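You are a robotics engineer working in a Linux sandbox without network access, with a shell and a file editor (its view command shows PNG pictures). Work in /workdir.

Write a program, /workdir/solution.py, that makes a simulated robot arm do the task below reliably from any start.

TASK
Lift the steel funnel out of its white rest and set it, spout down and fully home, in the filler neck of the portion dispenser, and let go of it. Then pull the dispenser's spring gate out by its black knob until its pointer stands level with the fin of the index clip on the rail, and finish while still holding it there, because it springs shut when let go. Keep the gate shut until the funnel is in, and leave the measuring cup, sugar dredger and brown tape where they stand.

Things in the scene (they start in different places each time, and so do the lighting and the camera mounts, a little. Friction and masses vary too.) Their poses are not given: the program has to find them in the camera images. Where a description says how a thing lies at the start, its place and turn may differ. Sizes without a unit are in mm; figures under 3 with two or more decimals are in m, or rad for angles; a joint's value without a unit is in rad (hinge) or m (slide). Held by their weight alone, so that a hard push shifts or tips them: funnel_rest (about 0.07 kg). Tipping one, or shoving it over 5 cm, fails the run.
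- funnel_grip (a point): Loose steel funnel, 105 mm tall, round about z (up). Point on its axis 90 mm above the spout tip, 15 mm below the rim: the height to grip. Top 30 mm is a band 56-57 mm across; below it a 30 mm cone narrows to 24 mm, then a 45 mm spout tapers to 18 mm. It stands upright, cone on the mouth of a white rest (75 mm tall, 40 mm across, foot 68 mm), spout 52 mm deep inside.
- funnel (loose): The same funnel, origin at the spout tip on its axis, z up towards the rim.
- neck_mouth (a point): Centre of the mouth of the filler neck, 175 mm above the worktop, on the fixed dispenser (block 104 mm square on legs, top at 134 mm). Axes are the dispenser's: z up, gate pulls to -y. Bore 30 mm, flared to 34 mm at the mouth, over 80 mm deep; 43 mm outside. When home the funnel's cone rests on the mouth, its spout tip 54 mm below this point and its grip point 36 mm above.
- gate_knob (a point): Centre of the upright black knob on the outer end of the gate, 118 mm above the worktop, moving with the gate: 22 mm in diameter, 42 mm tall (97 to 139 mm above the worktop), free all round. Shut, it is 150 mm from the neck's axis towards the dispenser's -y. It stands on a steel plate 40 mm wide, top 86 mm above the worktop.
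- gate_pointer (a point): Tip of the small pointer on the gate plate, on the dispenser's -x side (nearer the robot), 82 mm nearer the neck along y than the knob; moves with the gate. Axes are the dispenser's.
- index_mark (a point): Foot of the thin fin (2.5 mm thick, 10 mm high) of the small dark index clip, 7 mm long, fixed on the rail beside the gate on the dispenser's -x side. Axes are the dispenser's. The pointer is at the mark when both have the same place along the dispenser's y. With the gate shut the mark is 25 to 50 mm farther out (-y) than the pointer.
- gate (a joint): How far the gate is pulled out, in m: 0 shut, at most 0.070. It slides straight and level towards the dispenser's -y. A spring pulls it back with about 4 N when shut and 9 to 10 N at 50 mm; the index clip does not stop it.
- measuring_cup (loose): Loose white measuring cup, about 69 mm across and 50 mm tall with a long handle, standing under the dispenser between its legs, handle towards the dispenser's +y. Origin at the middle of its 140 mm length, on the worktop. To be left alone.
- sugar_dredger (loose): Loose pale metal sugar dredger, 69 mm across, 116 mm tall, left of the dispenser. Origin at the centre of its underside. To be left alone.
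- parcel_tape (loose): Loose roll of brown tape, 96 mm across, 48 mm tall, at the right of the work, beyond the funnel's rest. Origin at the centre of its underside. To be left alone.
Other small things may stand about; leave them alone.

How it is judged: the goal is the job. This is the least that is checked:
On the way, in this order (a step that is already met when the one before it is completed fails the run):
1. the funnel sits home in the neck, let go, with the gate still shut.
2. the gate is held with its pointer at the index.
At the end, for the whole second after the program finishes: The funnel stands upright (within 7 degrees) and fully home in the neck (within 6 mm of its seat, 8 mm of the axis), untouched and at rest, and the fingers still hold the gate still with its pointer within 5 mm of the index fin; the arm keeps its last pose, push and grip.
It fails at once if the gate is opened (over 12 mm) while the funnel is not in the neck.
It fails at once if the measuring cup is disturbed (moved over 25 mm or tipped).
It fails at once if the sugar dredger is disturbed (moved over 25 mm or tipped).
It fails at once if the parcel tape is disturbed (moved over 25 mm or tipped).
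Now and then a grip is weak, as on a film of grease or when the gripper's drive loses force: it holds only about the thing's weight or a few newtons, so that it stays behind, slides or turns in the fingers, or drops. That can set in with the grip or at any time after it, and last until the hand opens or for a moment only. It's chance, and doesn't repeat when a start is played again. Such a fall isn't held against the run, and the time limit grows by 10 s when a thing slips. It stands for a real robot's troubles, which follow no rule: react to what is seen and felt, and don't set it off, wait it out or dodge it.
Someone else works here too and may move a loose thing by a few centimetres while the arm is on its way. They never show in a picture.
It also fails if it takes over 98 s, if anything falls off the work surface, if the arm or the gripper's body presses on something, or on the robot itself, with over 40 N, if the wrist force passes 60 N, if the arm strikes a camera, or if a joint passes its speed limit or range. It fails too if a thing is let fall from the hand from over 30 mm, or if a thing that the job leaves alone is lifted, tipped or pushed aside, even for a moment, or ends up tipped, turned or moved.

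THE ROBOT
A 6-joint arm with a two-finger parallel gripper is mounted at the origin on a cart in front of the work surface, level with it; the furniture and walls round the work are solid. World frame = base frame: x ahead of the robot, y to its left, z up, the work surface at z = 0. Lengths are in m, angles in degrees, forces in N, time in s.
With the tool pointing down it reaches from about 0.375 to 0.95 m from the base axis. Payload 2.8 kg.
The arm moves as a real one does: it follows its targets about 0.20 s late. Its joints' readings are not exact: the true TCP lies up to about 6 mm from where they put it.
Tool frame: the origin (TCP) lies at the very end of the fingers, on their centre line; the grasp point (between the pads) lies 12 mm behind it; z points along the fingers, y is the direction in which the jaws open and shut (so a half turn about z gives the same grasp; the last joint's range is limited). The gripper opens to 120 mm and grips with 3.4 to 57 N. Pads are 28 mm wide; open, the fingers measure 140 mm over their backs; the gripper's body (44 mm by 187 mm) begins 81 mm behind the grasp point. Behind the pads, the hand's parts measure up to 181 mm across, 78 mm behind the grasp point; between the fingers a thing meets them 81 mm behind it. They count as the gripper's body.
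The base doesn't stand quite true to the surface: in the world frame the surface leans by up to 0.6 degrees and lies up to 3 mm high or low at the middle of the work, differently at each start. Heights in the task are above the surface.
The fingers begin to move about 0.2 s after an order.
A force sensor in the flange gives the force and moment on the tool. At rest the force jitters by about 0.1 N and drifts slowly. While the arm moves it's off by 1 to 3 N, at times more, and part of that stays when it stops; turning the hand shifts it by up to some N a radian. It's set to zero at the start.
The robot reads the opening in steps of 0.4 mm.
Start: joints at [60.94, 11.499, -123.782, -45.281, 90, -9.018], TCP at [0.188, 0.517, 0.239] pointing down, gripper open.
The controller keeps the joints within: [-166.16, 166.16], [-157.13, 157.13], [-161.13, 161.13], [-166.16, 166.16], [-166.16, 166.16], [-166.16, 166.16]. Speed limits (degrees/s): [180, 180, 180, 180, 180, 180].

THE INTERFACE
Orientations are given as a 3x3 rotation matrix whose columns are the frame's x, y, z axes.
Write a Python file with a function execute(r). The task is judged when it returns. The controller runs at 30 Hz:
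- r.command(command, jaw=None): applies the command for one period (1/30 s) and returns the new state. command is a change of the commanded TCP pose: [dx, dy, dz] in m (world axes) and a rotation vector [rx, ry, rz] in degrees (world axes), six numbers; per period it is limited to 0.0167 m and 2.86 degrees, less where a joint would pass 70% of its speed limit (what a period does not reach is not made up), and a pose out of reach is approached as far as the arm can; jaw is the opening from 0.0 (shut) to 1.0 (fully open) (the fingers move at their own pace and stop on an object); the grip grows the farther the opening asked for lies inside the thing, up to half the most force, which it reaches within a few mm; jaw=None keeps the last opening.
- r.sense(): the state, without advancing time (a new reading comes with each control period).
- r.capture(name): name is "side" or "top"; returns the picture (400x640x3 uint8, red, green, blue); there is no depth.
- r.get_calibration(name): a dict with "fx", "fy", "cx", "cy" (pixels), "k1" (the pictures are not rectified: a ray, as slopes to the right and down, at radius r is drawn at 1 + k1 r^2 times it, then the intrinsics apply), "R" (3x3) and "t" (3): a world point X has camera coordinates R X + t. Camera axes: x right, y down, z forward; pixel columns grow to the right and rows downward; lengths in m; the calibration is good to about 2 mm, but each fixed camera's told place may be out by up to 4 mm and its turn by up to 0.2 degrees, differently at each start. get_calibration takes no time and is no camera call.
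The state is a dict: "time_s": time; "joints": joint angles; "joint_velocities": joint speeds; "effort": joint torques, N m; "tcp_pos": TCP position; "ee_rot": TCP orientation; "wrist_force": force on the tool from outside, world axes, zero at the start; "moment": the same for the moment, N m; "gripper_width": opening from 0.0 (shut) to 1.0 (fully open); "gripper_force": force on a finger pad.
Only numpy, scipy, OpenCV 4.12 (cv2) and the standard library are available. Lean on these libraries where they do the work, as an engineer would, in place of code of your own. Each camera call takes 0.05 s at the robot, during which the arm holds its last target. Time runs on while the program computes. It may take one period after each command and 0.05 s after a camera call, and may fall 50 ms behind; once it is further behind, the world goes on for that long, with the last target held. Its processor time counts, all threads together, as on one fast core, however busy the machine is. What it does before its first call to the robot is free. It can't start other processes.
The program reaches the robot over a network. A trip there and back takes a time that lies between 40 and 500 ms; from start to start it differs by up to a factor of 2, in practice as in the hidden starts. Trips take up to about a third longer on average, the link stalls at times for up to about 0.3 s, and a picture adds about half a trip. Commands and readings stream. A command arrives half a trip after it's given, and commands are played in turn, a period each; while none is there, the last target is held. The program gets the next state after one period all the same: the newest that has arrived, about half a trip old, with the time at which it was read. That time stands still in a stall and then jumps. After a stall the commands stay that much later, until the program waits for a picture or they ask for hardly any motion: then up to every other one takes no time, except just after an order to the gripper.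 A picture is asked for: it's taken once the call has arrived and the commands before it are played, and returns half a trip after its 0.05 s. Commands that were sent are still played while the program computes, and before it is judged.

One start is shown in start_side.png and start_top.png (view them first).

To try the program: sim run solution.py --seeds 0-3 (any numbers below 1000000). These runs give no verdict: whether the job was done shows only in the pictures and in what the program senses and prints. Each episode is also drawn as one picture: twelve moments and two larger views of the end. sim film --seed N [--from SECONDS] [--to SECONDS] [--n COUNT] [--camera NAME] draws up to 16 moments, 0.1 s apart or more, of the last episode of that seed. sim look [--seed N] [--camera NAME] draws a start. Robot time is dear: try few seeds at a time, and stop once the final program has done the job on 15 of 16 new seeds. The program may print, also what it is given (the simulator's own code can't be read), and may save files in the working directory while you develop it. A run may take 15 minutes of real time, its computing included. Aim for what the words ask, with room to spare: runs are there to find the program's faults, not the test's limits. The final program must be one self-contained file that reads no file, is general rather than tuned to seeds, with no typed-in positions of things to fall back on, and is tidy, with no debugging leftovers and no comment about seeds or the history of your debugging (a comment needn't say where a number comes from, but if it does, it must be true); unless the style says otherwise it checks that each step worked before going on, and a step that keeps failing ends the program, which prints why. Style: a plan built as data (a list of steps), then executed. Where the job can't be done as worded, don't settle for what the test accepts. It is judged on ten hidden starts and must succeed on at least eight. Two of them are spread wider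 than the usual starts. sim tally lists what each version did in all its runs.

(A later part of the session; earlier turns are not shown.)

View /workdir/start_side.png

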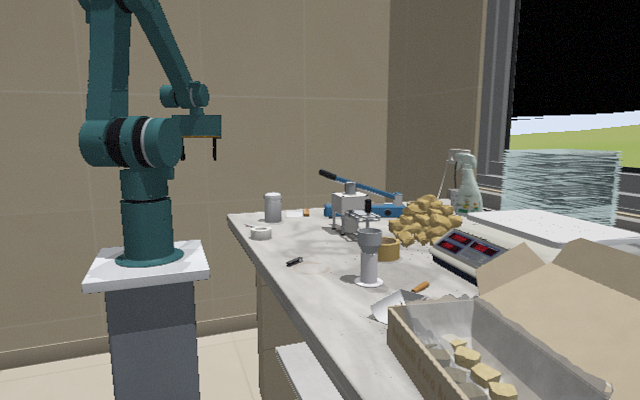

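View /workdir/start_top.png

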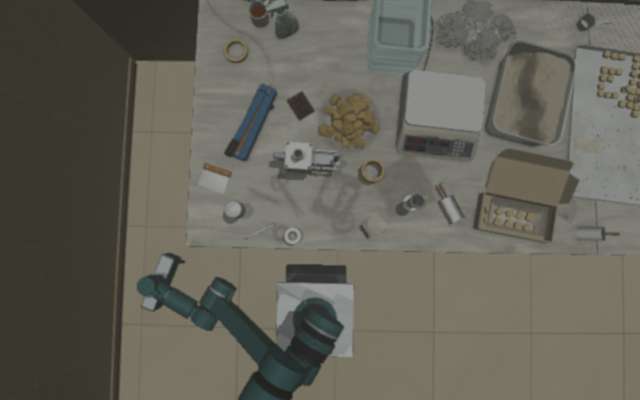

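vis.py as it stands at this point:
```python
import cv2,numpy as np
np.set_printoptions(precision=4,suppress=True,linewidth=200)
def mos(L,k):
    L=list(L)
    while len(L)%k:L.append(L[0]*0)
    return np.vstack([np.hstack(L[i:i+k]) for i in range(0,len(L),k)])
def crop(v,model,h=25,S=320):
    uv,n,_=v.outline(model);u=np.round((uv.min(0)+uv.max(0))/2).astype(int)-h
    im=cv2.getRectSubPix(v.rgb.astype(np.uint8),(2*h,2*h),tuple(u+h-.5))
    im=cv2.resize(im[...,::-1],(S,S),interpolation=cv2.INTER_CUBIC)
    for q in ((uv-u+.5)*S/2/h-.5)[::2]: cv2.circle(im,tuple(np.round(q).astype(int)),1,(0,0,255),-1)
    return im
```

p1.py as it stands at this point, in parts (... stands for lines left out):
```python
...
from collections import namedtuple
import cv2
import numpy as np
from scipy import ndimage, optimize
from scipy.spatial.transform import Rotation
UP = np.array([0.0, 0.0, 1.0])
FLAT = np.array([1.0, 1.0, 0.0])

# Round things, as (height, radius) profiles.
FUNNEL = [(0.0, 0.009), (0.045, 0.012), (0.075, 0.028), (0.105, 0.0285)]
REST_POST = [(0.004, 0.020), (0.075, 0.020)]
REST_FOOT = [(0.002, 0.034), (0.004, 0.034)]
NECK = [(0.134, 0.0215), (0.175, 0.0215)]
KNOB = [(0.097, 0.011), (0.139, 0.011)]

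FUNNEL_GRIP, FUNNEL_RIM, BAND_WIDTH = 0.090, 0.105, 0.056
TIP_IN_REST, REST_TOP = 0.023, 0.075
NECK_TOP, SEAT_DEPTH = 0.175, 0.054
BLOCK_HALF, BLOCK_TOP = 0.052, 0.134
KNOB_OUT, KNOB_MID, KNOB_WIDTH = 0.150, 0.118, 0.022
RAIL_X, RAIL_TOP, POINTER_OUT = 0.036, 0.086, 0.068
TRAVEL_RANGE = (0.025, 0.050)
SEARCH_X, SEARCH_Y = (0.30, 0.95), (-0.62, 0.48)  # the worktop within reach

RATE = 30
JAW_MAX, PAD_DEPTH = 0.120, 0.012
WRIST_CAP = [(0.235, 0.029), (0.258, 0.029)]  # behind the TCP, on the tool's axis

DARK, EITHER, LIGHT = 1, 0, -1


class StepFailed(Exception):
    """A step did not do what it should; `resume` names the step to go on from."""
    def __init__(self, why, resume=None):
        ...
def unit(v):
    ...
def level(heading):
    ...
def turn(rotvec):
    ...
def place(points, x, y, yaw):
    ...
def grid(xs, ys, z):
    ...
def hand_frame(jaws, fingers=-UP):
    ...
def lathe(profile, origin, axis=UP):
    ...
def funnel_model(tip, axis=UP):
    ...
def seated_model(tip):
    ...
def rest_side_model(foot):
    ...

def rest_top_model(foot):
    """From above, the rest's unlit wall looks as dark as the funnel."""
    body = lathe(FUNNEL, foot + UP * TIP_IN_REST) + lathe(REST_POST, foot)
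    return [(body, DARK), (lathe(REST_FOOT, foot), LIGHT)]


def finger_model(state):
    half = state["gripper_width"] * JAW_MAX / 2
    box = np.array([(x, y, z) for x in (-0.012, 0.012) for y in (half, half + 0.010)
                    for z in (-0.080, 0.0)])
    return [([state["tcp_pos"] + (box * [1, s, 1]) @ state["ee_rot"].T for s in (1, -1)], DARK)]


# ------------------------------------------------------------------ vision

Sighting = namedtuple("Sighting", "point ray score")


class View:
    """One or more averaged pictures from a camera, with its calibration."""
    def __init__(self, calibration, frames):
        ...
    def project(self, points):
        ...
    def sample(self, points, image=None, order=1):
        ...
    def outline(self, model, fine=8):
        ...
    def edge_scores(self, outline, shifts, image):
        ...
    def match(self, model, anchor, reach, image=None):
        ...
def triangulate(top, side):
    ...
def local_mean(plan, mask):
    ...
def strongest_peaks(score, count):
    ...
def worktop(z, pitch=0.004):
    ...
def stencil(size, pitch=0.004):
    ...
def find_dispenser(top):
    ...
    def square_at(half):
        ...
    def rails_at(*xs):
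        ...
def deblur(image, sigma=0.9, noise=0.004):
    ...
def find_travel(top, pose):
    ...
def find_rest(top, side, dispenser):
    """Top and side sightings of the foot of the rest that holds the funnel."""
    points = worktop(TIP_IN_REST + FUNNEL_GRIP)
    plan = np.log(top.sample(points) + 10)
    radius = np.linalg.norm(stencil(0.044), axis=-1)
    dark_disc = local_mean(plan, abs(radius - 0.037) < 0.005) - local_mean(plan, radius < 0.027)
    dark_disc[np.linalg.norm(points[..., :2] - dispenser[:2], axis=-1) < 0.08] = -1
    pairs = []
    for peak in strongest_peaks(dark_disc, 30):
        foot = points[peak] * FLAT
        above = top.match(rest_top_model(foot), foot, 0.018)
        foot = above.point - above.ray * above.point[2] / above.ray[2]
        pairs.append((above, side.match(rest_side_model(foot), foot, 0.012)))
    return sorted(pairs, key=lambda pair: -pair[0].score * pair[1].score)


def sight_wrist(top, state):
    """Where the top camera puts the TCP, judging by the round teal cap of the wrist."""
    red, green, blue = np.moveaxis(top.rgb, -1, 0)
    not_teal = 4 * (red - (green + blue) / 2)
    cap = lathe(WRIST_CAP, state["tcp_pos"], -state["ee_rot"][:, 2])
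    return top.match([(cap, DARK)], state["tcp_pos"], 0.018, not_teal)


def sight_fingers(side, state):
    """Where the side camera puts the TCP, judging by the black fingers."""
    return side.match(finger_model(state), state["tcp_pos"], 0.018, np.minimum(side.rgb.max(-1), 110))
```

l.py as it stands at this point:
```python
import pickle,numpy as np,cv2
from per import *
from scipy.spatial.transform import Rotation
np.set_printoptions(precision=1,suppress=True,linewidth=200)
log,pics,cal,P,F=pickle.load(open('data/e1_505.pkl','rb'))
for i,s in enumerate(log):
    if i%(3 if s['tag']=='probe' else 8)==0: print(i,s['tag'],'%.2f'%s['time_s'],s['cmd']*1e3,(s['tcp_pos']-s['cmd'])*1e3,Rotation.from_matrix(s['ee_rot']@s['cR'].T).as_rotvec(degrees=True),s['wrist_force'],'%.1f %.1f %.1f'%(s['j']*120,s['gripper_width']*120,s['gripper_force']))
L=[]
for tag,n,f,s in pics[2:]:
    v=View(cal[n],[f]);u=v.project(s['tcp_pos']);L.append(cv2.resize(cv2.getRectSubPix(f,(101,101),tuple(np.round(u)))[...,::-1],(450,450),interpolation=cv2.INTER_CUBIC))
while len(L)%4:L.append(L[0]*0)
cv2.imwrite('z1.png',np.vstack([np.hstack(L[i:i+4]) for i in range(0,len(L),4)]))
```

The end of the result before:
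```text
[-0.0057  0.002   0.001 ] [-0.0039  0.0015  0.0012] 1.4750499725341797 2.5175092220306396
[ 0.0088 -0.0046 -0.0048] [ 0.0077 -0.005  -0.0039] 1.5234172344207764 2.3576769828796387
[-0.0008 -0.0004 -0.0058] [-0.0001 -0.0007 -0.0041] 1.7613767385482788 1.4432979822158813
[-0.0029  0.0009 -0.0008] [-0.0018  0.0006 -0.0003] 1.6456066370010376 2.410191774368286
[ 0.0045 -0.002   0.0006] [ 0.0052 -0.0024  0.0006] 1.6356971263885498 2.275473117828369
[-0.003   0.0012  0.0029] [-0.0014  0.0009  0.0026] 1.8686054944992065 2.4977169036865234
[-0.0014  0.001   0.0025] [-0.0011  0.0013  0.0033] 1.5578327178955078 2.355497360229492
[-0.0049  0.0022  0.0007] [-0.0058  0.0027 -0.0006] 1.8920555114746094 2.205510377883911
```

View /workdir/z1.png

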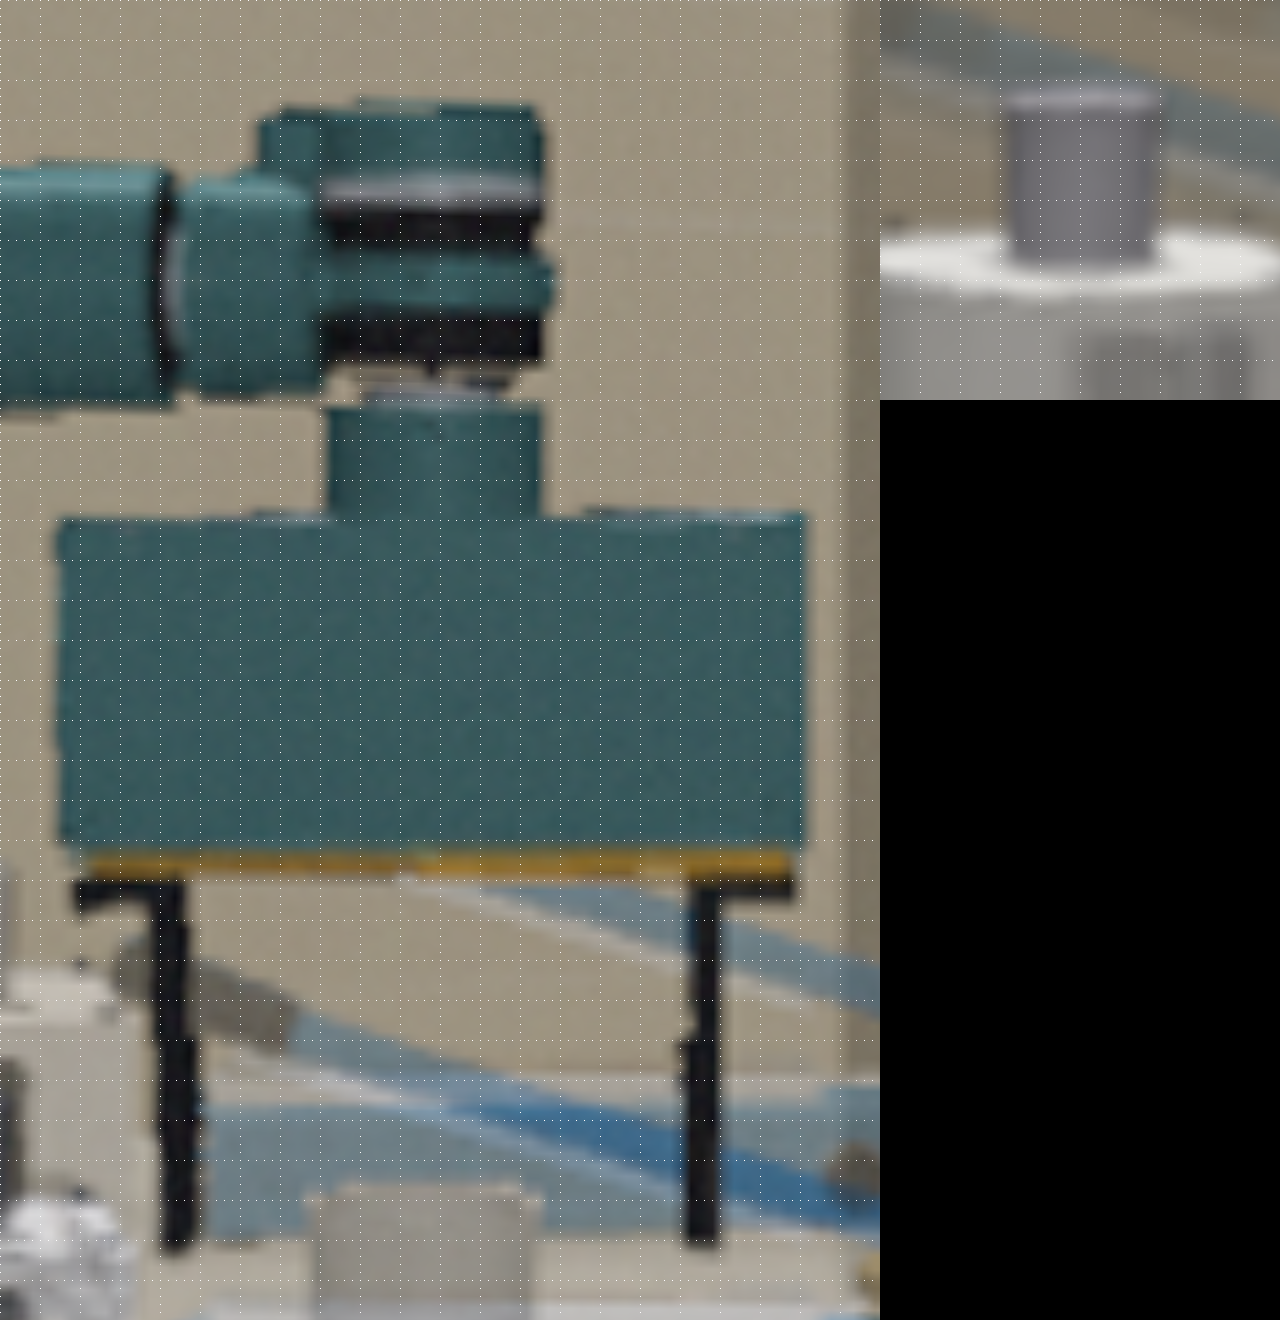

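```bash
cd /workdir; python3 - <<'E'
s=open('p1.py').read()
s=s.replace("NECK = [(0.134, 0.0215), (0.175, 0.0215)]","NECK = [(0.134, 0.019), (0.170, 0.019), (0.175, 0.0215)]")
s=s.replace("[(0.235, 0.029), (0.258, 0.029)]","[(0.266, 0.028), (0.283, 0.028)]")
a=s.index("def finger_model");b=s.index("# ------------------------------------------------------------------ vision")
s=s[:a]+'''def hand_model(state):
    def box(half_x, ys, zs):
        corners = [(x, y, z) for x in (-half_x, half_x) for y in ys for z in zs]
        return state["tcp_pos"] + corners @ state["ee_rot"].T

    half = state["gripper_width"] * JAW_MAX / 2
    fingers = [box(0.010, (s * (half + 0.001), s * (half + 0.009)), (-0.090, 0.0)) for s in (1, -1)]
    return [([box(0.022, (-0.0935, 0.0935), (-0.181, -0.099))], DARK), (fingers, DARK)]


'''+s[b:]
a=s.index("def sight_fingers")
s=s[:a]+'''def sight_hand(side, state):
    """Where the side camera puts the TCP, judging by the gripper's body and fingers."""
    return side.match(hand_model(state), state["tcp_pos"], 0.018)
'''
s=s.replace("return sorted(pairs, key=lambda pair: -pair[0].score * pair[1].score)","return max(pairs, key=lambda pair: pair[0].score * pair[1].score)")
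open('p1.py','w').write(s)
E
cat > p2.py <<'E'


# --------------------------------------------------------------------- arm

class Arm:
    """Smooth moves of the commanded pose, and the newest readings."""

    def __init__(self, robot):
        self.robot = robot
        self.state = robot.sense()
        self.target, self.frame = np.array(self.state["tcp_pos"]), np.array(self.state["ee_rot"])
        self.opening = JAW_MAX

    pos = property(lambda self: self.state["tcp_pos"])
    force = property(lambda self: self.state["wrist_force"])
    width = property(lambda self: self.state["gripper_width"] * JAW_MAX)
    squeeze = property(lambda self: self.state["gripper_force"])
    time = property(lambda self: self.state["time_s"])

    def tick(self, target=None, frame=None):
        target = self.target if target is None else target
        frame = self.frame if frame is None else frame
        spin = Rotation.from_matrix(frame @ self.frame.T).as_rotvec(degrees=True)
        self.state = self.robot.command(np.r_[target - self.target, spin], self.opening / JAW_MAX)
        self.target, self.frame = target, frame

    def look(self, camera, count=1):
        frames = [self.robot.capture(camera) for _ in range(count)]
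        self.state = self.robot.sense()
        return View(self.robot.get_calibration(camera), frames)

    def wait(self, seconds, until=lambda: False):
        """Hold the pose; True as soon as `until` is met, False if the time runs out."""
        for _ in range(round(seconds * RATE)):
            self.tick()
            if until():
                return True
        return False

    def move(self, goal, frame=None, speed=0.3, swing=False, until=lambda: False):
        """Go straight, or swing round the base; True if `until` cut the move short."""
        start, frame0 = self.target, self.frame
        spin = np.zeros(3) if frame is None else Rotation.from_matrix(frame @ frame0.T).as_rotvec()
        sweep = np.arctan2(goal[1], goal[0]) - np.arctan2(start[1], start[0]) if swing else 0.0
        shift = turn(-UP * sweep) @ goal - start
        length = np.hypot(np.linalg.norm(shift), sweep * max(np.hypot(*start[:2]), np.hypot(*goal[:2])))
        angle = np.linalg.norm(spin)
        ramp = max(min(speed / ACCELERATION, np.sqrt(length / ACCELERATION)), min(angle, 0.5), 0.1)
        duration = ramp + max(ramp, length / speed, angle / TURN_SPEED)
        t = np.arange(0.5, duration * RATE) / RATE
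        pace = np.sin(np.pi / 2 * np.clip(np.minimum(t, duration - t) / ramp, 0, 1)) ** 2
        for s in np.cumsum(pace) / pace.sum():
            self.tick(turn(UP * sweep * s) @ (start + s * shift), turn(s * spin) @ frame0)
            if until():
                return True
        return False

    def arrive(self, tolerance=0.001):
        if not self.wait(2.5, lambda: np.linalg.norm(self.pos - self.target) < tolerance):
            self.resync()
            raise StepFailed("the arm did not reach its target")

    def come_to_rest(self):
        self.wait(0.6)
        for _ in range(12):
            pos, time = self.pos, self.time
            self.wait(1.0, lambda: self.time > time + 0.15)
            if np.linalg.norm(self.pos - pos) < 0.0002:
                return

    def resync(self):
        """The controller's target can't be read, but a free arm at rest stands on it."""
        self.come_to_rest()
        self.target, self.frame = np.array(self.pos), np.array(self.state["ee_rot"])

    def mean_force(self, count=6):
        readings = []
        for _ in range(count):
            self.tick()
            readings.append(self.force)
        return np.mean(readings, axis=0)

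    def feel_to(self, goal, speed, free_force, limit):
        """Move to `goal`; if something resists, go back to where it was met and return True."""
        way = unit(goal - self.target)

        def resisted():
            return (free_force - self.force) @ way > limit

        if not self.move(goal, speed=speed, until=resisted):
            self.wait(1.5, lambda: resisted() or (goal - self.pos) @ way < 0.001)
        met = resisted()
        if met:
            self.move(self.target + way * ((self.pos - self.target) @ way))
        return met

    def open(self, opening):
        self.opening = opening
        if not self.wait(2.5, lambda: abs(self.width - opening) < 0.003):
            raise StepFailed("the fingers did not open")

    def close_on(self, size):
        """Close slowly, so that the thing is eased to the middle, and then squeeze."""
        while self.opening > size - 0.012:
            self.opening -= 0.030 / RATE
            self.tick()
        return self.wait(1.5, lambda: self.holds(size))

    def holds(self, size):
        return abs(self.width - size + 0.001) < 0.003 and self.squeeze > FIRM_GRIP


# ------------------------------------------------------------------- steps

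class Job:
    """What the steps find out and hand on to one another."""

    def __init__(self, robot):
        self.arm = Arm(robot)
        self.lookout = self.arm.target, self.arm.frame  # here the arm hides nothing
        side = robot.get_calibration("side")
        self.side_eye = -side["R"].T @ side["t"]
        self.top = self.side = None        # the views from the lookout
        self.dispenser = self.travel = None
        self.neck_seen = self.funnel_seen = None  # top and side sightings
        self.neck_bias = None              # sighting minus arm reading at the neck, for each camera
        self.mouth = None                  # from here on in the arm's own coordinates
        self.tip = self.axis = None        # the funnel, where it is to be picked up
        self.held_tip = self.held_axis = None  # the funnel, in the tool frame
        self.free_force = self.shut = None

    def line_of_sight(self, point):
        """Level direction in which the side camera sees `point`."""
        return unit((point - self.side_eye) * FLAT)

    def facing_camera(self, point):
        return hand_frame(np.cross(self.line_of_sight(point), UP))

    def camera_bias(self):
        """Sighting minus reading of the TCP for the top and side camera, and the side view."""
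        arm, bias = self.arm, []
        for camera, sight in (("top", sight_wrist), ("side", sight_hand)):
            view = arm.look(camera)
            seen = sight(view, arm.state)
            if seen.score < 0.9:
                raise StepFailed(f"the hand is not to be seen by the {camera} camera")
            bias.append(seen.point - arm.pos)
            note(camera, bias[-1], seen.score)
        return bias, view

    @property
    def outward(self):
        return level(self.dispenser[2] - np.pi / 2)

    def knob_reading(self):
        """Place of the gripped knob along the gate's travel."""
        return (self.arm.pos - KNOB_BITE * self.arm.state["ee_rot"][:, 2]) @ self.outward


def in_arm_coordinates(sightings, bias):
    return triangulate(*(s._replace(point=s.point - b) for s, b in zip(sightings, bias)))


def survey_dispenser(job):
    job.top, job.side = job.arm.look("top", 3), job.arm.look("side")
    job.dispenser = find_dispenser(job.top)
    job.travel = find_travel(job.top, job.dispenser)
    foot = place([0, 0, 0], *job.dispenser)
    centre = foot + UP * BLOCK_TOP
    corners = (-BLOCK_HALF, BLOCK_HALF)
    lid = place(grid(corners, corners, BLOCK_TOP).reshape(-1, 3), *job.dispenser)
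    job.neck_seen = (Sighting(centre, unit(centre - job.top.eye), None),
                     job.side.match([(lathe(NECK, foot), DARK), ([lid], LIGHT)], centre, 0.016))
    note(job.dispenser, job.travel, job.neck_seen[1].point - centre, job.neck_seen[1].score)


def find_funnel(job):
    arm = job.arm
    if np.linalg.norm(arm.target - job.lookout[0]) > 0.02:
        arm.open(JAW_MAX)
        height = max(arm.target[2], CLEAR_HEIGHT)
        arm.move(arm.target * FLAT + UP * height)
        arm.move(job.lookout[0] * FLAT + UP * height, job.lookout[1], speed=0.45, swing=True)
    above, beside = job.funnel_seen = find_rest(arm.look("top"), arm.look("side"), job.dispenser)
    note(above.point, above.score, beside.score)
    if above.score * beside.score < 0.85:
        raise StepFailed("the funnel is not to be seen")


def locate_neck(job):
    if job.mouth is not None:
        return
    arm = job.arm
    over = place(UP * (NECK_TOP + 0.05), *job.dispenser)
    arm.move(over, job.facing_camera(over), speed=0.4, swing=True)
    arm.resync()
    job.neck_bias, _ = job.camera_bias()
    job.mouth = in_arm_coordinates(job.neck_seen, job.neck_bias) + UP * (NECK_TOP - BLOCK_TOP)
    note(job.mouth, job.mouth - job.neck_seen[0].point + job.neck_bias[0])


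def confirm_unmoved(job, side):
    before = job.funnel_seen[1]
    now = side.match(rest_side_model(before.point), before.point, 0.02)
    note(now.point - before.point, now.score, before.score)
    if np.linalg.norm(now.point - before.point) > 0.0025 or now.score < 0.6 * before.score:
        raise StepFailed("the funnel has been moved")


def approach_funnel(job):
    arm = job.arm
    over = triangulate(*job.funnel_seen) + UP * (TIP_IN_REST + FUNNEL_RIM + 0.03)
    arm.move(over * FLAT + UP * arm.target[2], job.facing_camera(over), speed=0.45, swing=True)
    arm.move(over)
    arm.arrive()
    bias, side = job.camera_bias()
    confirm_unmoved(job, side)
    job.tip, job.axis = in_arm_coordinates(job.funnel_seen, bias) + UP * TIP_IN_REST, UP
    note(job.tip, job.tip - job.funnel_seen[0].point + bias[0])


def reach_round_funnel(job):
    arm = job.arm
    grip = job.tip + job.axis * FUNNEL_GRIP + FUNNEL_BITE * arm.frame[:, 2]
    if arm.feel_to(grip, 0.08, arm.mean_force(3), 6.0):
        raise StepFailed("the fingers met something on the way to the funnel")
    confirm_unmoved(job, arm.look("side"))


def grip_funnel(job):
    arm = job.arm
    arm.open(BAND_WIDTH + 0.020)
    job.free_force = arm.mean_force()
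    if not arm.close_on(BAND_WIDTH):
        raise StepFailed("no firm grip on the funnel")
    job.held_tip, job.held_axis = (job.tip - arm.target) @ arm.frame, job.axis @ arm.frame


def lift_funnel(job):
    arm = job.arm
    arm.move(arm.target + UP * 0.022)
    arm.arrive()
    weight = (job.free_force - arm.mean_force())[2]
    tip = arm.pos + arm.frame @ job.held_tip
    before = job.funnel_seen[1].point + UP * (TIP_IN_REST + .022)
    now = arm.look("side").match(seated_model(before), before, 0.03)
    note(weight, arm.width, arm.squeeze, now.point - before, now.score)
    if not arm.holds(BAND_WIDTH) or np.linalg.norm(now.point - before) > 0.007:
        arm.move(arm.target - UP * max(0, 0.02 + (now.point - before)[2]))
        raise StepFailed("the funnel slips")


def carry_funnel(job):
    arm = job.arm
    frame = hand_frame(-job.line_of_sight(job.mouth))
    goal = job.mouth + UP * CARRY_GAP - frame @ job.held_tip
    arm.move(arm.target * FLAT + UP * goal[2])
    arm.move(goal, frame, swing=True)
    arm.arrive()
    if not arm.holds(BAND_WIDTH):
        note(arm.width, arm.squeeze)
    if arm.width < 0.05:
        raise StepFailed("the funnel is lost")


def aim_spout(job):
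    arm = job.arm
    side = arm.look("side")
    axis = arm.frame @ job.held_axis
    grip = arm.pos + arm.frame @ job.held_tip + axis * FUNNEL_GRIP + job.neck_bias[1]
    fits = []
    for lean in np.radians(np.arange(-12, 13, 1.5)):
        leaning = turn(job.line_of_sight(grip) * lean) @ axis
        tip = grip - leaning * (FUNNEL_GRIP + 0.01)
        fits.append((side.match(funnel_model(tip, leaning), tip, 0.02), leaning))
    seen, axis = max(fits, key=lambda fit: fit[0].score)
    old = job.held_tip
    job.held_tip, job.held_axis = (seen.point - job.neck_bias[1] - arm.pos) @ arm.frame, axis @ arm.frame
    note(job.held_tip - old, axis, seen.score)


def insert_funnel(job):
    arm = job.arm
    frame = turn(np.cross(arm.frame @ job.held_axis, UP)) @ arm.frame
    at_mouth = job.mouth - frame @ job.held_tip
    arm.move(at_mouth + UP * 0.006, frame)
    arm.arrive()
    free = arm.mean_force(3)
    if arm.feel_to(at_mouth - UP * 0.006, 0.01, free, 3.0):
        arm.move(at_mouth + UP * CARRY_GAP)
        raise StepFailed("the spout missed the mouth")
    arm.feel_to(at_mouth - UP * (SEAT_DEPTH - 0.010), 0.04, free, 4.0)
    arm.feel_to(at_mouth - UP * (SEAT_DEPTH + 0.005), 0.004, free, 2.0)
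    note(at_mouth - arm.pos, arm.force - free)


def release_funnel(job):
    arm = job.arm
    arm.wait(0.3)
    arm.open(BAND_WIDTH + 0.030)
    arm.move(arm.target * FLAT + UP * CLEAR_HEIGHT)
    arm.arrive(0.01)
    tip = job.mouth - UP * SEAT_DEPTH + job.neck_bias[1]
    seen = arm.look("side").match([(seated_model(tip)[0][0], EITHER)], tip, 0.02)
    note(seen.point - tip, seen.score)


def reach_round_knob(job):
    arm = job.arm
    foot = job.mouth - UP * NECK_TOP + job.outward * KNOB_OUT
    seen = arm.look("side").match([(lathe(KNOB, foot + job.neck_bias[1]), DARK)], foot, 0.008)
    note(seen.point - foot, seen.score)
    grip = seen.point + UP * (KNOB_MID - KNOB_BITE) + job.outward * 0.003
    arm.move(grip * FLAT + UP * arm.target[2], hand_frame(job.outward))
    arm.opening = KNOB_WIDTH + 0.030
    arm.arrive(0.004)
    if arm.feel_to(grip, 0.15, arm.mean_force(3), 7.0):
        raise StepFailed("the fingers met something on the way to the knob")


def grip_knob(job):
    arm = job.arm
    arm.open(KNOB_WIDTH + 0.020)
    job.free_force = arm.mean_force()
    if not arm.close_on(KNOB_WIDTH):
        raise StepFailed("no firm grip on the knob")


def feel_shut_stop(job):
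    arm = job.arm
    trace = []

    def on_stop():
        trace.append(((arm.force - job.free_force) @ job.outward, job.knob_reading()))
        return trace[-1][0] > 2.5

    arm.wait(0.3)
    if not arm.move(arm.target - job.outward * 0.018, speed=0.005, until=on_stop):
        raise StepFailed("the gate's stop was not felt")
    push, reading = np.array(trace).T
    job.shut = reading[np.argsort(abs(push))[:3]].mean()
    note(job.shut - reading[0], np.c_[push, (reading - job.shut) * 1e3][::4].round(1).tolist())


def pull_gate(job):
    arm = job.arm
    for _ in range(5):
        short = job.shut + job.travel - job.knob_reading()
        note(short, arm.force - job.free_force, arm.width, arm.squeeze)
        if abs(short) < 0.0005:
            return
        arm.move(arm.target + job.outward * short, speed=0.04)
        arm.come_to_rest()


# -------------------------------------------------------------------- plan

Step = namedtuple("Step", "action fall_back_to tries")

PLAN = [
    Step(survey_dispenser, survey_dispenser, 3),
    Step(find_funnel, find_funnel, 3),
    Step(locate_neck, locate_neck, 3),
    Step(approach_funnel, find_funnel, 4),
    Step(reach_round_funnel, find_funnel, 3),
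    Step(grip_funnel, find_funnel, 3),
    Step(lift_funnel, grip_funnel, 3),
    Step(carry_funnel, find_funnel, 3),
    Step(aim_spout, find_funnel, 3),
    Step(insert_funnel, aim_spout, 3),
    Step(release_funnel, find_funnel, 3),
    Step(reach_round_knob, reach_round_knob, 1),
    Step(grip_knob, grip_knob, 3),
    Step(feel_shut_stop, grip_knob, 3),
    Step(pull_gate, grip_knob, 3),
]


def execute(r):
    job = Job(r)
    actions = [step.action for step in PLAN]
    failures = [0] * len(PLAN)
    index = 0
    while index < len(PLAN):
        step = PLAN[index]
        try:
            step.action(job)
            index += 1
        except StepFailed as failure:
            failures[index] += 1
            print(f"{job.arm.time:.1f} s, {step.action.__name__}: {failure}")
            if failures[index] >= step.tries:
                print(f"Giving up: {step.action.__name__} failed {step.tries} times.")
                return
            index = actions.index(failure.resume or step.fall_back_to)
    print(f"Done: the funnel is home and the gate is held {job.travel * 1000:.1f} mm out.")
E
sed -i 's/^WRIST_CAP = .*/&\nACCELERATION, TURN_SPEED = 0.7, 1.2\nFIRM_GRIP = 20.0\nFUNNEL_BITE, KNOB_BITE = 0.020, 0.015  # how far the fingertips reach past the point gripped\nCLEAR_HEIGHT = 0.26  # fingertips clear everything, the seated funnel included\nCARRY_GAP = 0.04  # between the carried spout and the top of the neck/' p1.py
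cat > dev.py <<'E'

import pickle,sys
np.set_printoptions(precision=4,suppress=True,linewidth=200)
class Proxy:
    def __init__(s,r): s.r=r;s.log=[];s.pics=[]
    def tag(s):
        f=sys._getframe();n=[]
        while f: n.append(f.f_code.co_name);f=f.f_back
        return n[n.index('execute')-1]
    def sense(s): return s.r.sense()
    def get_calibration(s,n): return s.r.get_calibration(n)
    def command(s,c,jaw=None):
        st=s.r.command(c,jaw);s.log.append(dict(st,c=c,j=jaw,tag=s.tag()));return st
    def capture(s,n):
        f=s.r.capture(n);s.pics.append((s.tag(),n,f,s.r.sense()));return f
def note(*a): print('%.1f'%PX.sense()['time_s'],sys._getframe(1).f_code.co_name,*[round(float(x),4) if isinstance(x,(float,np.floating)) else x for x in a])
_ex=execute
def execute(r):
    global PX
    PX=Proxy(r);cal={n:r.get_calibration(n) for n in('top','side')};name='data/r%d.pkl'%(abs(cal['top']['t'][0])*1e6);print(name)
    try:
        _ex(PX);PX.capture('top');PX.capture('top');PX.capture('side')
    finally: pickle.dump((PX.log,PX.pics,cal),open(name,'wb'))
E
cat p1.py p2.py dev.py > d.py; sim run d.py --seeds 0-3
```

```text
seed 0: ran (33.84 s, 0.78 s of it while the program computed)
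  peaks (forces smoothed over 0.04 s; joint_speed as a share of its limit): {'wrist_N': 44.81, 'joint_speed': 0.25}
  printed:
    data/r11859.pkl
    2.7 survey_dispenser [ 0.5153  0.0883 -0.2957] 0.0281 [-0.0029  0.0009 -0.0008] 1.639
    3.9 find_funnel [ 0.446  -0.3225  0.0005] 1.346 1.4575
    7.8 camera_bias top [0.0045 0.0019 0.0006] 1.7784
    8.4 camera_bias side [ 0.0021 -0.0007  0.0029] 1.9087
    8.4 locate_neck [0.5094 0.0871 0.1717] [-0.0014  0.0007  0.0383]
    12.0 camera_bias top [ 0.0044 -0.0019  0.0006] 1.7564
    12.6 camera_bias side [ 0.0034 -0.0013  0.0023] 1.9082
    12.6 confirm_unmoved [0. 0. 0.] 1.521 1.4575
    12.6 approach_funnel [ 0.4409 -0.3211  0.0173] [-0.0007 -0.0006  0.0175]
    14.8 confirm_unmoved [0. 0. 0.] 1.5096 1.4575
    19.6 lift_funnel 1.6867 0.0557 28.4857 [-0.0082  0.0061  0.0112] 1.1198
    20.1 s, lift_funnel: the funnel slips
    25.2 lift_funnel 1.1783 0.0546 26.7726 [-0.0082  0.006   0.0109] 1.1026
    25.6 s, lift_funnel: the funnel slips
    30.1 lift_funnel 1.4772 0.0542 28.5011 [-0.0076  0.0058  0.0112] 1.109
    30.6 s, lift_funnel: the funnel slips
    Giving up: lift_funnel failed 3 times.
seed 1: stopped at 18.89 s: the force at the wrist passed 60 N (18.89 s, 0.73 s of it while the program computed)
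  peaks (forces smoothed over 0.04 s; joint_speed as a share of its limit): {'wrist_N': 60.96, 'joint_speed': 0.24}
  printed:
    data/r4376.pkl
    2.2 survey_dispenser [0.6435 0.0691 0.3637] 0.0381 [ 0.0088 -0.0046 -0.0048] 1.524
    3.3 find_funnel [ 0.4895 -0.22   -0.0001] 1.0553 1.1922
    7.2 camera_bias top [-0.0003  0.0061  0.0002] 1.7948
    7.7 camera_bias side [ 0.0051 -0.0022  0.0029] 2.1678
    7.7 locate_neck [0.6456 0.063  0.1679] [ 0.0018 -0.0001  0.0341]
    11.1 camera_bias top [-0.0003  0.0039 -0.0007] 1.8053
    11.5 camera_bias side [ 0.0062 -0.0023  0.0025] 2.038
    11.5 confirm_unmoved [ 0.0004 -0.0001  0.0003] 1.3299 1.1922
    11.5 approach_funnel [ 0.4899 -0.2245  0.0179] [ 0.0002 -0.0007  0.0174]
    13.6 confirm_unmoved [ 0.0006 -0.0003 -0.    ] 1.3297 1.1922
    18.0 lift_funnel 1.7661 0.0561 28.4883 [-0.0089  0.0095  0.0242] 1.0828
    18.5 s, lift_funnel: the funnel slips
seed 2: ran (41.58 s, 0.78 s of it while the program computed)
  peaks (forces smoothed over 0.04 s; joint_speed as a share of its limit): {'wrist_N': 14.79, 'joint_speed': 0.53}
  printed:
    data/r17296.pkl
    1.9 survey_dispenser [ 0.5057  0.1    -0.2459] 0.0342 [-0.0057  0.002   0.001 ] 1.4769
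    2.8 find_funnel [ 0.5223 -0.221   0.0004] 1.2156 1.3788
    6.2 camera_bias top [0.0046 0.0025 0.0007] 1.844
    6.5 camera_bias side [-0.001   0.0005  0.0084] 2.0329
    6.5 locate_neck [0.5    0.0984 0.168 ] [-0.0011  0.0009  0.0347]
    9.6 camera_bias top [0.0061 0.0002 0.0006] 1.7606
    10.1 camera_bias side [0.0016 0.     0.0074] 2.0791
    10.1 confirm_unmoved [-0.     -0.0001 -0.0003] 1.3918 1.3788
    10.1 approach_funnel [ 0.5166 -0.2219  0.0156] [ 0.0004 -0.0007  0.0158]
    12.0 confirm_unmoved [0. 0. 0.] 1.3923 1.3788
    16.2 lift_funnel 1.4211 0.0564 28.489 [-0.0001 -0.0002 -0.001 ] 1.0658
    20.1 aim_spout [-0.0018 -0.0006 -0.0018] [0. 0. 1.] 1.2586
    26.1 insert_funnel [0.0003 0.0008 0.0472] [-5.0366 -3.291   4.7178]
    28.4 release_funnel [0.0001 0.0001 0.0013] 1.0975
    28.7 reach_round_knob [ 0.0019 -0.0006  0.0003] 2.4963
    36.2 feel_shut_stop -0.001 [[-3.8, 1.0], [-4.0, 1.0], [-3.9, 1.0], [-3.8, 1.0], [-3.6, 1.0], [-3.8, 1.0], [-3.6, 1.3], [-3.1, 1.4], [-3.9, 0.2], [-1.8, 0.0], [-0.3, 0.0], [1.4, -0.0]]
    36.2 pull_gate 0.0343 [ 5.5874 -4.0324 -5.5315] 0.0213 28.501
    38.0 pull_gate 0.0081 [-0.9664  7.7201  9.9798] 0.0213 28.5001
    39.0 pull_gate 0.0003 [-1.1543  9.4963 10.7311] 0.0213 28.5
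    Done: the funnel is home and the gate is held 34.2 mm out.
seed 3: ran (32.07 s, 0.98 s of it while the program computed)
  peaks (forces smoothed over 0.04 s; joint_speed as a share of its limit): {'wrist_N': 1.71, 'joint_speed': 0.23}
  printed:
    data/r8152.pkl
    2.5 survey_dispenser [0.5377 0.0357 0.1067] 0.0396 [-0.0008 -0.0004 -0.0058] 1.7581
    3.6 find_funnel [ 0.5135 -0.2135  0.0003] 1.486 1.3024
    7.3 camera_bias top [ 0.0026 -0.002   0.0003] 1.7364
    7.8 camera_bias side [ 0.003  -0.0012  0.0005] 1.83
    7.8 locate_neck [0.5345 0.0382 0.1684] [-0.0005  0.0006  0.0347]
    10.9 camera_bias top [ 0.0027 -0.0056  0.0011] 1.6754
    11.3 camera_bias side [ 0.0037 -0.0016  0.0015] 1.8204
    11.3 confirm_unmoved [-0.0006  0.0003 -0.    ] 1.2933 1.3024
    11.3 approach_funnel [ 0.5128 -0.2094  0.0149] [ 0.002  -0.0014  0.0157]
    13.4 confirm_unmoved [-0.0006  0.0003 -0.    ] 1.2857 1.3024
    18.3 lift_funnel 0.5945 0.0546 28.5046 [-0.0081  0.0041  0.0019] 1.1166
    18.7 s, lift_funnel: the funnel slips
    23.6 lift_funnel 1.7761 0.0546 28.4976 [-0.0078  0.004   0.002 ] 1.1232
    24.0 s, lift_funnel: the funnel slips
    28.9 lift_funnel 1.4473 0.0546 28.4979 [-0.0078  0.0041  0.0023] 1.0881
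    29.3 s, lift_funnel: the funnel slips
    Giving up: lift_funnel failed 3 times.
seed 0 drawn, picture: /workdir/pics/film_14_0.png
seed 1 drawn, picture: /workdir/pics/film_14_1.png
seed 2 drawn, picture: /workdir/pics/film_14_2.png
seed 3 drawn, picture: /workdir/pics/film_14_3.png
4 run
```

```bash
cd /workdir; cat > pv.py <<'E'
import pickle,sys
from p1 import *
from vis import *
L=[];tags=sys.argv[1].split(',')
for nm in sys.argv[2:]:
    log,pics,cal=pickle.load(open('data/r%s.pkl'%nm,'rb'))
    for tag,n,f,s in pics:
        if any(t in tag for t in tags):
            v=View(cal[n],[f]);u=v.project(s['tcp_pos']-UP*.03);im=cv2.resize(cv2.getRectSubPix(f,(81,81),tuple(np.round(u)))[...,::-1],(380,380),interpolation=cv2.INTER_CUBIC)
            cv2.putText(im,'%s %s %.1f'%(nm,tag,s['time_s']),(3,14),0,.5,(0,255,255));L.append(im)
cv2.imwrite('z1.png',mos(L,5))
E
cat > lg.py <<'E'
import pickle,sys,numpy as np
np.set_printoptions(precision=1,suppress=True,linewidth=200)
log,pics,cal=pickle.load(open('data/r%s.pkl'%sys.argv[1],'rb'));a,b,k=map(float,sys.argv[2:5])
c=np.cumsum([s['c'][:3] for s in log],0);i0=max(i for i,s in enumerate(log) if s['tag']=='locate_neck');c+=log[i0]['tcp_pos']-c[i0]
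for i,s in enumerate(log):
    if a<s['time_s']<b and i%k==0: print(s['tag'][:8],'%.2f'%s['time_s'],s['tcp_pos']*1e3,(c[i]-s['tcp_pos'])*1e3,s['wrist_force'],'%.1f %.1f %.1f'%(s['j']*120,s['gripper_width']*120,s['gripper_force']))
E
python3 pv.py lift,aim,release,execute 11859 17296 8152; python3 lg.py 17296 20 27 6;python3 lg.py 17296 31 40 6
```

View /workdir/z1.png

```text
insert_f 20.30 [500.   98.4 278.1] [ 0.2 -0.2 -5.1] [-1.5 -1.  -0.7] 44.0 56.4 28.5
insert_f 20.49 [500.   98.4 278.1] [  1.4  -1.  -32.2] [-1.4 -0.8 -1. ] 44.0 56.4 28.5
insert_f 20.70 [502.1  98.6 276.4] [ -0.5  -1.3 -34.3] [-0.7  0.1  1.7] 44.0 56.4 28.5
insert_f 20.89 [500.8  98.4 252.8] [  0.8  -1.1 -10.7] [-1.4 -0.9 -0.5] 44.0 56.4 28.5
insert_f 21.09 [501.6  98.4 244.6] [-0.1 -1.2 -2.5] [-1.   0.1 -0.5] 44.0 56.4 28.5
insert_f 21.30 [501.6  98.4 243. ] [-0.1 -1.2 -0.9] [-1.7 -0.2 -0.3] 44.0 56.4 28.5
insert_f 21.49 [501.5  98.4 242.4] [ 0.1 -1.2 -0.3] [-1.2 -0.8 -0.1] 44.0 56.4 28.5
insert_f 21.70 [501.5  97.8 242.2] [ 0.1 -0.5 -0.1] [-1.3 -0.9  0.7] 44.0 56.4 28.5
insert_f 21.89 [501.6  97.4 242.1] [-0.  -0.1 -1.5] [-0.9 -1.   0.3] 44.0 56.4 28.5
insert_f 22.09 [501.6  97.3 242.1] [-0.  -0.1 -3.5] [-0.8 -1.5  0. ] 44.0 56.4 28.5
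insert_f 22.30 [501.4  97.2 240.4] [ 0.1  0.1 -3.8] [-1.2 -0.4  0.2] 44.0 56.4 28.5
insert_f 22.49 [501.6  97.1 238.7] [ 0.   0.1 -4.1] [-1.8 -1.4  0.1] 44.0 56.4 28.5
insert_f 22.68 [501.6  97.2 236.8] [ 0.   0.1 -4.2] [-1.6 -0.6  0.3] 44.0 56.4 28.5
insert_f 22.90 [501.6  97.2 234.7] [-0.   0.1 -4. ] [-1.5 -0.5  0.5] 44.0 56.4 28.5
insert_f 23.09 [501.6  97.2 233. ] [-0.   0.1 -2.9] [-1.5 -0.5  0.6] 44.0 56.4 28.5
insert_f 23.29 [501.6  97.2 231. ] [-0.   0.1 -0.9] [-1.8 -0.5  0.8] 44.0 56.4 28.5
insert_f 23.48 [501.6  97.1 230.2] [ 0.   0.1 -6.1] [-2.  -0.8  0.5] 44.0 56.4 28.5
insert_f 23.69 [501.8  97.2 230.1] [ -0.2   0.1 -13.9] [-2.1 -0.8  0.9] 44.0 56.4 28.5
insert_f 23.89 [501.6  97.2 224.7] [  0.    0.1 -16.6] [-1.2 -0.4  0.6] 44.0 56.4 28.5
insert_f 24.09 [501.6  97.2 217.2] [ -0.    0.1 -17.1] [-1.4 -0.6  0.5] 44.0 56.4 28.5
insert_f 24.30 [501.7  97.2 209. ] [ -0.1   0.1 -16.5] [-1.8 -1.1  0.2] 44.0 56.4 28.5
insert_f 24.50 [501.7  97.2 201.1] [-0.1  0.1 -8.9] [-1.3 -1.   0.1] 44.0 56.4 28.5
insert_f 24.70 [501.4  97.1 193.9] [ 0.2  0.1 -1.8] [-1.5 -1.1 -0.9] 44.0 56.4 28.5
insert_f 24.88 [501.7  97.2 192.5] [-0.1  0.1 -0.7] [-1.6 -0.7  0.6] 44.0 56.4 28.5
insert_f 25.06 [501.7  97.2 192.3] [-0.1  0.1 -1.3] [-1.4 -1.1  0.2] 44.0 56.4 28.5
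insert_f 25.27 [501.7  97.2 192. ] [-0.1  0.1 -1.8] [-1.2 -0.7 -0.2] 44.0 56.4 28.5
insert_f 25.50 [501.6  97.1 191.4] [-0.   0.2 -2. ] [-2.3 -1.   0.4] 44.0 56.4 28.5
insert_f 25.69 [501.5  96.9 190.6] [ 0.   0.4 -2.1] [-2.3 -2.   1.1] 44.0 56.4 28.5
insert_f 25.90 [501.5  96.7 189.8] [ 0.1  0.6 -2. ] [-3.2 -2.7  2.3] 44.0 56.4 28.5
insert_f 26.09 [501.3  96.5 189. ] [0.2 0.8 0.6] [-5.9 -3.8  5.2] 44.0 56.4 28.5
release_ 26.28 [501.1  96.3 188.1] [0.5 0.9 1.5] [-9.1 -4.3  6.6] 44.0 56.4 28.5
release_ 26.48 [500.9  96.3 187.7] [0.7 1.  1.9] [-9.5 -4.8  6.5] 86.0 56.4 28.5
release_ 26.69 [500.9  96.3 187.7] [0.7 1.  1.9] [-9.6 -4.8  6.7] 86.0 56.4 28.5
release_ 26.88 [501.2  97.1 187.9] [0.4 0.1 1.8] [-2.1 -2.7  0.4] 86.0 58.7 0.1
reach_ro 31.05 [464.8 -50.8 225.5] [ -0.2   0.2 -79.4] [-0.6 -0.8  0.2] 52.0 52.0 0.0
reach_ro 31.25 [466.2 -51.1 210.9] [ -1.5   0.5 -94.9] [-1.4 -1.1  0.4] 52.0 52.0 0.0
reach_ro 31.45 [466.3 -51.2 182.7] [ -1.6   0.6 -86.3] [-0.8 -0.9  0.6] 52.0 52.0 0.0
reach_ro 31.64 [466.6 -51.3 154.1] [ -2.    0.7 -57.8] [-1.1 -1.3  1.6] 52.0 52.0 0.0
reach_ro 31.85 [467.  -51.4 122.9] [ -2.4   0.8 -26.6] [-1.2 -0.4  0.2] 52.0 52.0 0.0
reach_ro 32.04 [465.9 -51.1 101.5] [-1.2  0.5 -5.2] [-1.6 -0.9  0.4] 52.0 52.0 0.0
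reach_ro 32.25 [465.7 -51.   97.7] [-1.   0.4 -1.4] [-1.5 -0.6  0.7] 52.0 52.0 0.0
grip_kno 32.45 [465.1 -50.9  96.9] [-0.5  0.3 -0.6] [-2.  -0.7  1. ] 42.0 52.0 0.0
grip_kno 32.65 [464.8 -50.9  96.5] [-0.1  0.3 -0.2] [-2.2 -1.   0.7] 42.0 52.0 0.0
grip_kno 32.84 [464.7 -50.9  96.4] [-0.   0.3 -0.1] [-1.6 -0.2  0.8] 42.0 46.0 0.0
grip_kno 33.05 [464.6 -50.9  96.3] [ 0.   0.3 -0. ] [-1.7 -0.6  1.2] 42.0 42.2 0.0
grip_kno 33.25 [464.6 -50.9  96.3] [0.  0.4 0. ] [-1.6 -0.9  0.9] 37.0 41.9 0.0
grip_kno 33.45 [464.6 -50.9  96.3] [0.  0.3 0. ] [-1.3 -0.7  0.8] 31.0 41.9 0.0
grip_kno 33.65 [464.6 -50.9  96.3] [0.1 0.3 0. ] [-1.4 -0.6  1.1] 25.0 38.5 0.0
grip_kno 33.84 [464.6 -50.9  96.3] [0.  0.3 0. ] [-1.8 -0.7  0.9] 19.0 33.3 0.0
grip_kno 34.05 [464.6 -50.9  96.3] [0.  0.3 0. ] [-1.5 -0.6  1.1] 13.0 27.3 0.3
grip_kno 34.25 [465.1 -49.2  96.2] [-0.4 -1.4  0.1] [ 0.7  2.6 -1.1] 10.0 21.3 17.2
feel_shu 34.44 [465.  -49.2  96.2] [-0.4 -1.4  0.1] [ 0.6  3.  -1.3] 10.0 21.3 28.5
feel_shu 34.65 [465.1 -49.2  96.2] [-0.4 -1.3  0.1] [ 0.7  2.7 -1.5] 10.0 21.3 28.5
feel_shu 34.85 [465.  -49.2  96.2] [-0.1 -0.3  0.1] [ 0.7  2.8 -1.4] 10.0 21.3 28.5
feel_shu 35.04 [465.  -49.2  96.2] [0.1 0.6 0.1] [ 0.8  2.9 -1.4] 10.0 21.3 28.5
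feel_shu 35.25 [465.  -49.2  96.2] [0.4 1.6 0.1] [ 0.5  2.9 -1.6] 10.0 21.3 28.5
feel_shu 35.45 [464.9 -49.7  96.2] [0.7 3.1 0.1] [ 0.8  2.8 -1.7] 10.0 21.3 28.5
feel_shu 35.65 [465.1 -48.9  96.3] [0.8 3.2 0. ] [ 4.   1.9 -3.8] 10.0 21.3 28.5
feel_shu 35.85 [465.2 -48.4  96.3] [ 0.9  3.7 -0. ] [ 5.6 -1.  -6. ] 10.0 21.3 28.5
feel_shu 36.05 [465.2 -48.4  96.3] [ 1.2  4.7 -0. ] [ 5.9 -3.8 -7.8] 10.0 21.3 28.5
pull_gat 36.25 [465.2 -48.4  96.3] [ 1.2  4.6 -0. ] [ 4.4 -5.5 -4.4] 10.0 21.3 28.5
pull_gat 36.44 [465.2 -48.4  96.3] [-0.7 -3.  -0. ] [ 3.7 -8.3 -4.9] 10.0 21.3 28.5
pull_gat 36.65 [465.2 -48.4  96.3] [ -2.7 -10.8  -0. ] [  4.3 -10.2  -5.6] 10.0 21.3 28.5
pull_gat 36.85 [465.2 -48.4  96.2] [ -4.7 -18.6   0.1] [ 3.3  1.1 -1. ] 10.0 21.3 28.5
pull_gat 37.05 [463.7 -54.9  96.1] [ -5.1 -19.8   0.2] [-1.1  5.7  5.4] 10.0 21.3 28.5
pull_gat 37.23 [462.  -61.9  96.1] [ -3.8 -14.4   0.2] [-2.4  7.1  7.2] 10.0 21.3 28.5
pull_gat 37.44 [460.2 -69.5  96. ] [-2.  -6.8  0.3] [-3.4  7.2  9.3] 10.0 21.3 28.5
pull_gat 37.59 [459.4 -72.8  96. ] [-1.2 -3.5  0.3] [-2.8  6.4 11.2] 10.0 21.3 28.5
pull_gat 37.85 [459.1 -73.7  96. ] [-0.9 -2.6  0.3] [-2.4  7.1 11. ] 10.0 21.3 28.5
pull_gat 38.05 [459.1 -73.7  95.9] [-1.1 -3.3  0.3] [-2.5  7.1 10.9] 10.0 21.3 28.5
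pull_gat 38.25 [459.1 -73.7  96. ] [ -2.9 -10.3   0.3] [-2.7  7.3 11.1] 10.0 21.3 28.5
pull_gat 38.44 [458.9 -74.6  95.9] [-2.7 -9.5  0.3] [-2.5  7.2 11.3] 10.0 21.3 28.5
pull_gat 38.65 [457.7 -79.7  95.9] [-1.5 -4.4  0.4] [-3.3  8.9 11.5] 10.0 21.3 28.5
pull_gat 38.85 [457.3 -81.2  95.9] [-1.1 -3.   0.4] [-3.1  8.8 11.8] 10.0 21.3 28.5
pull_gat 39.05 [457.3 -81.3  95.9] [-1.1 -2.8  0.4] [-2.8  8.9 11.8] 10.0 21.3 28.5
```

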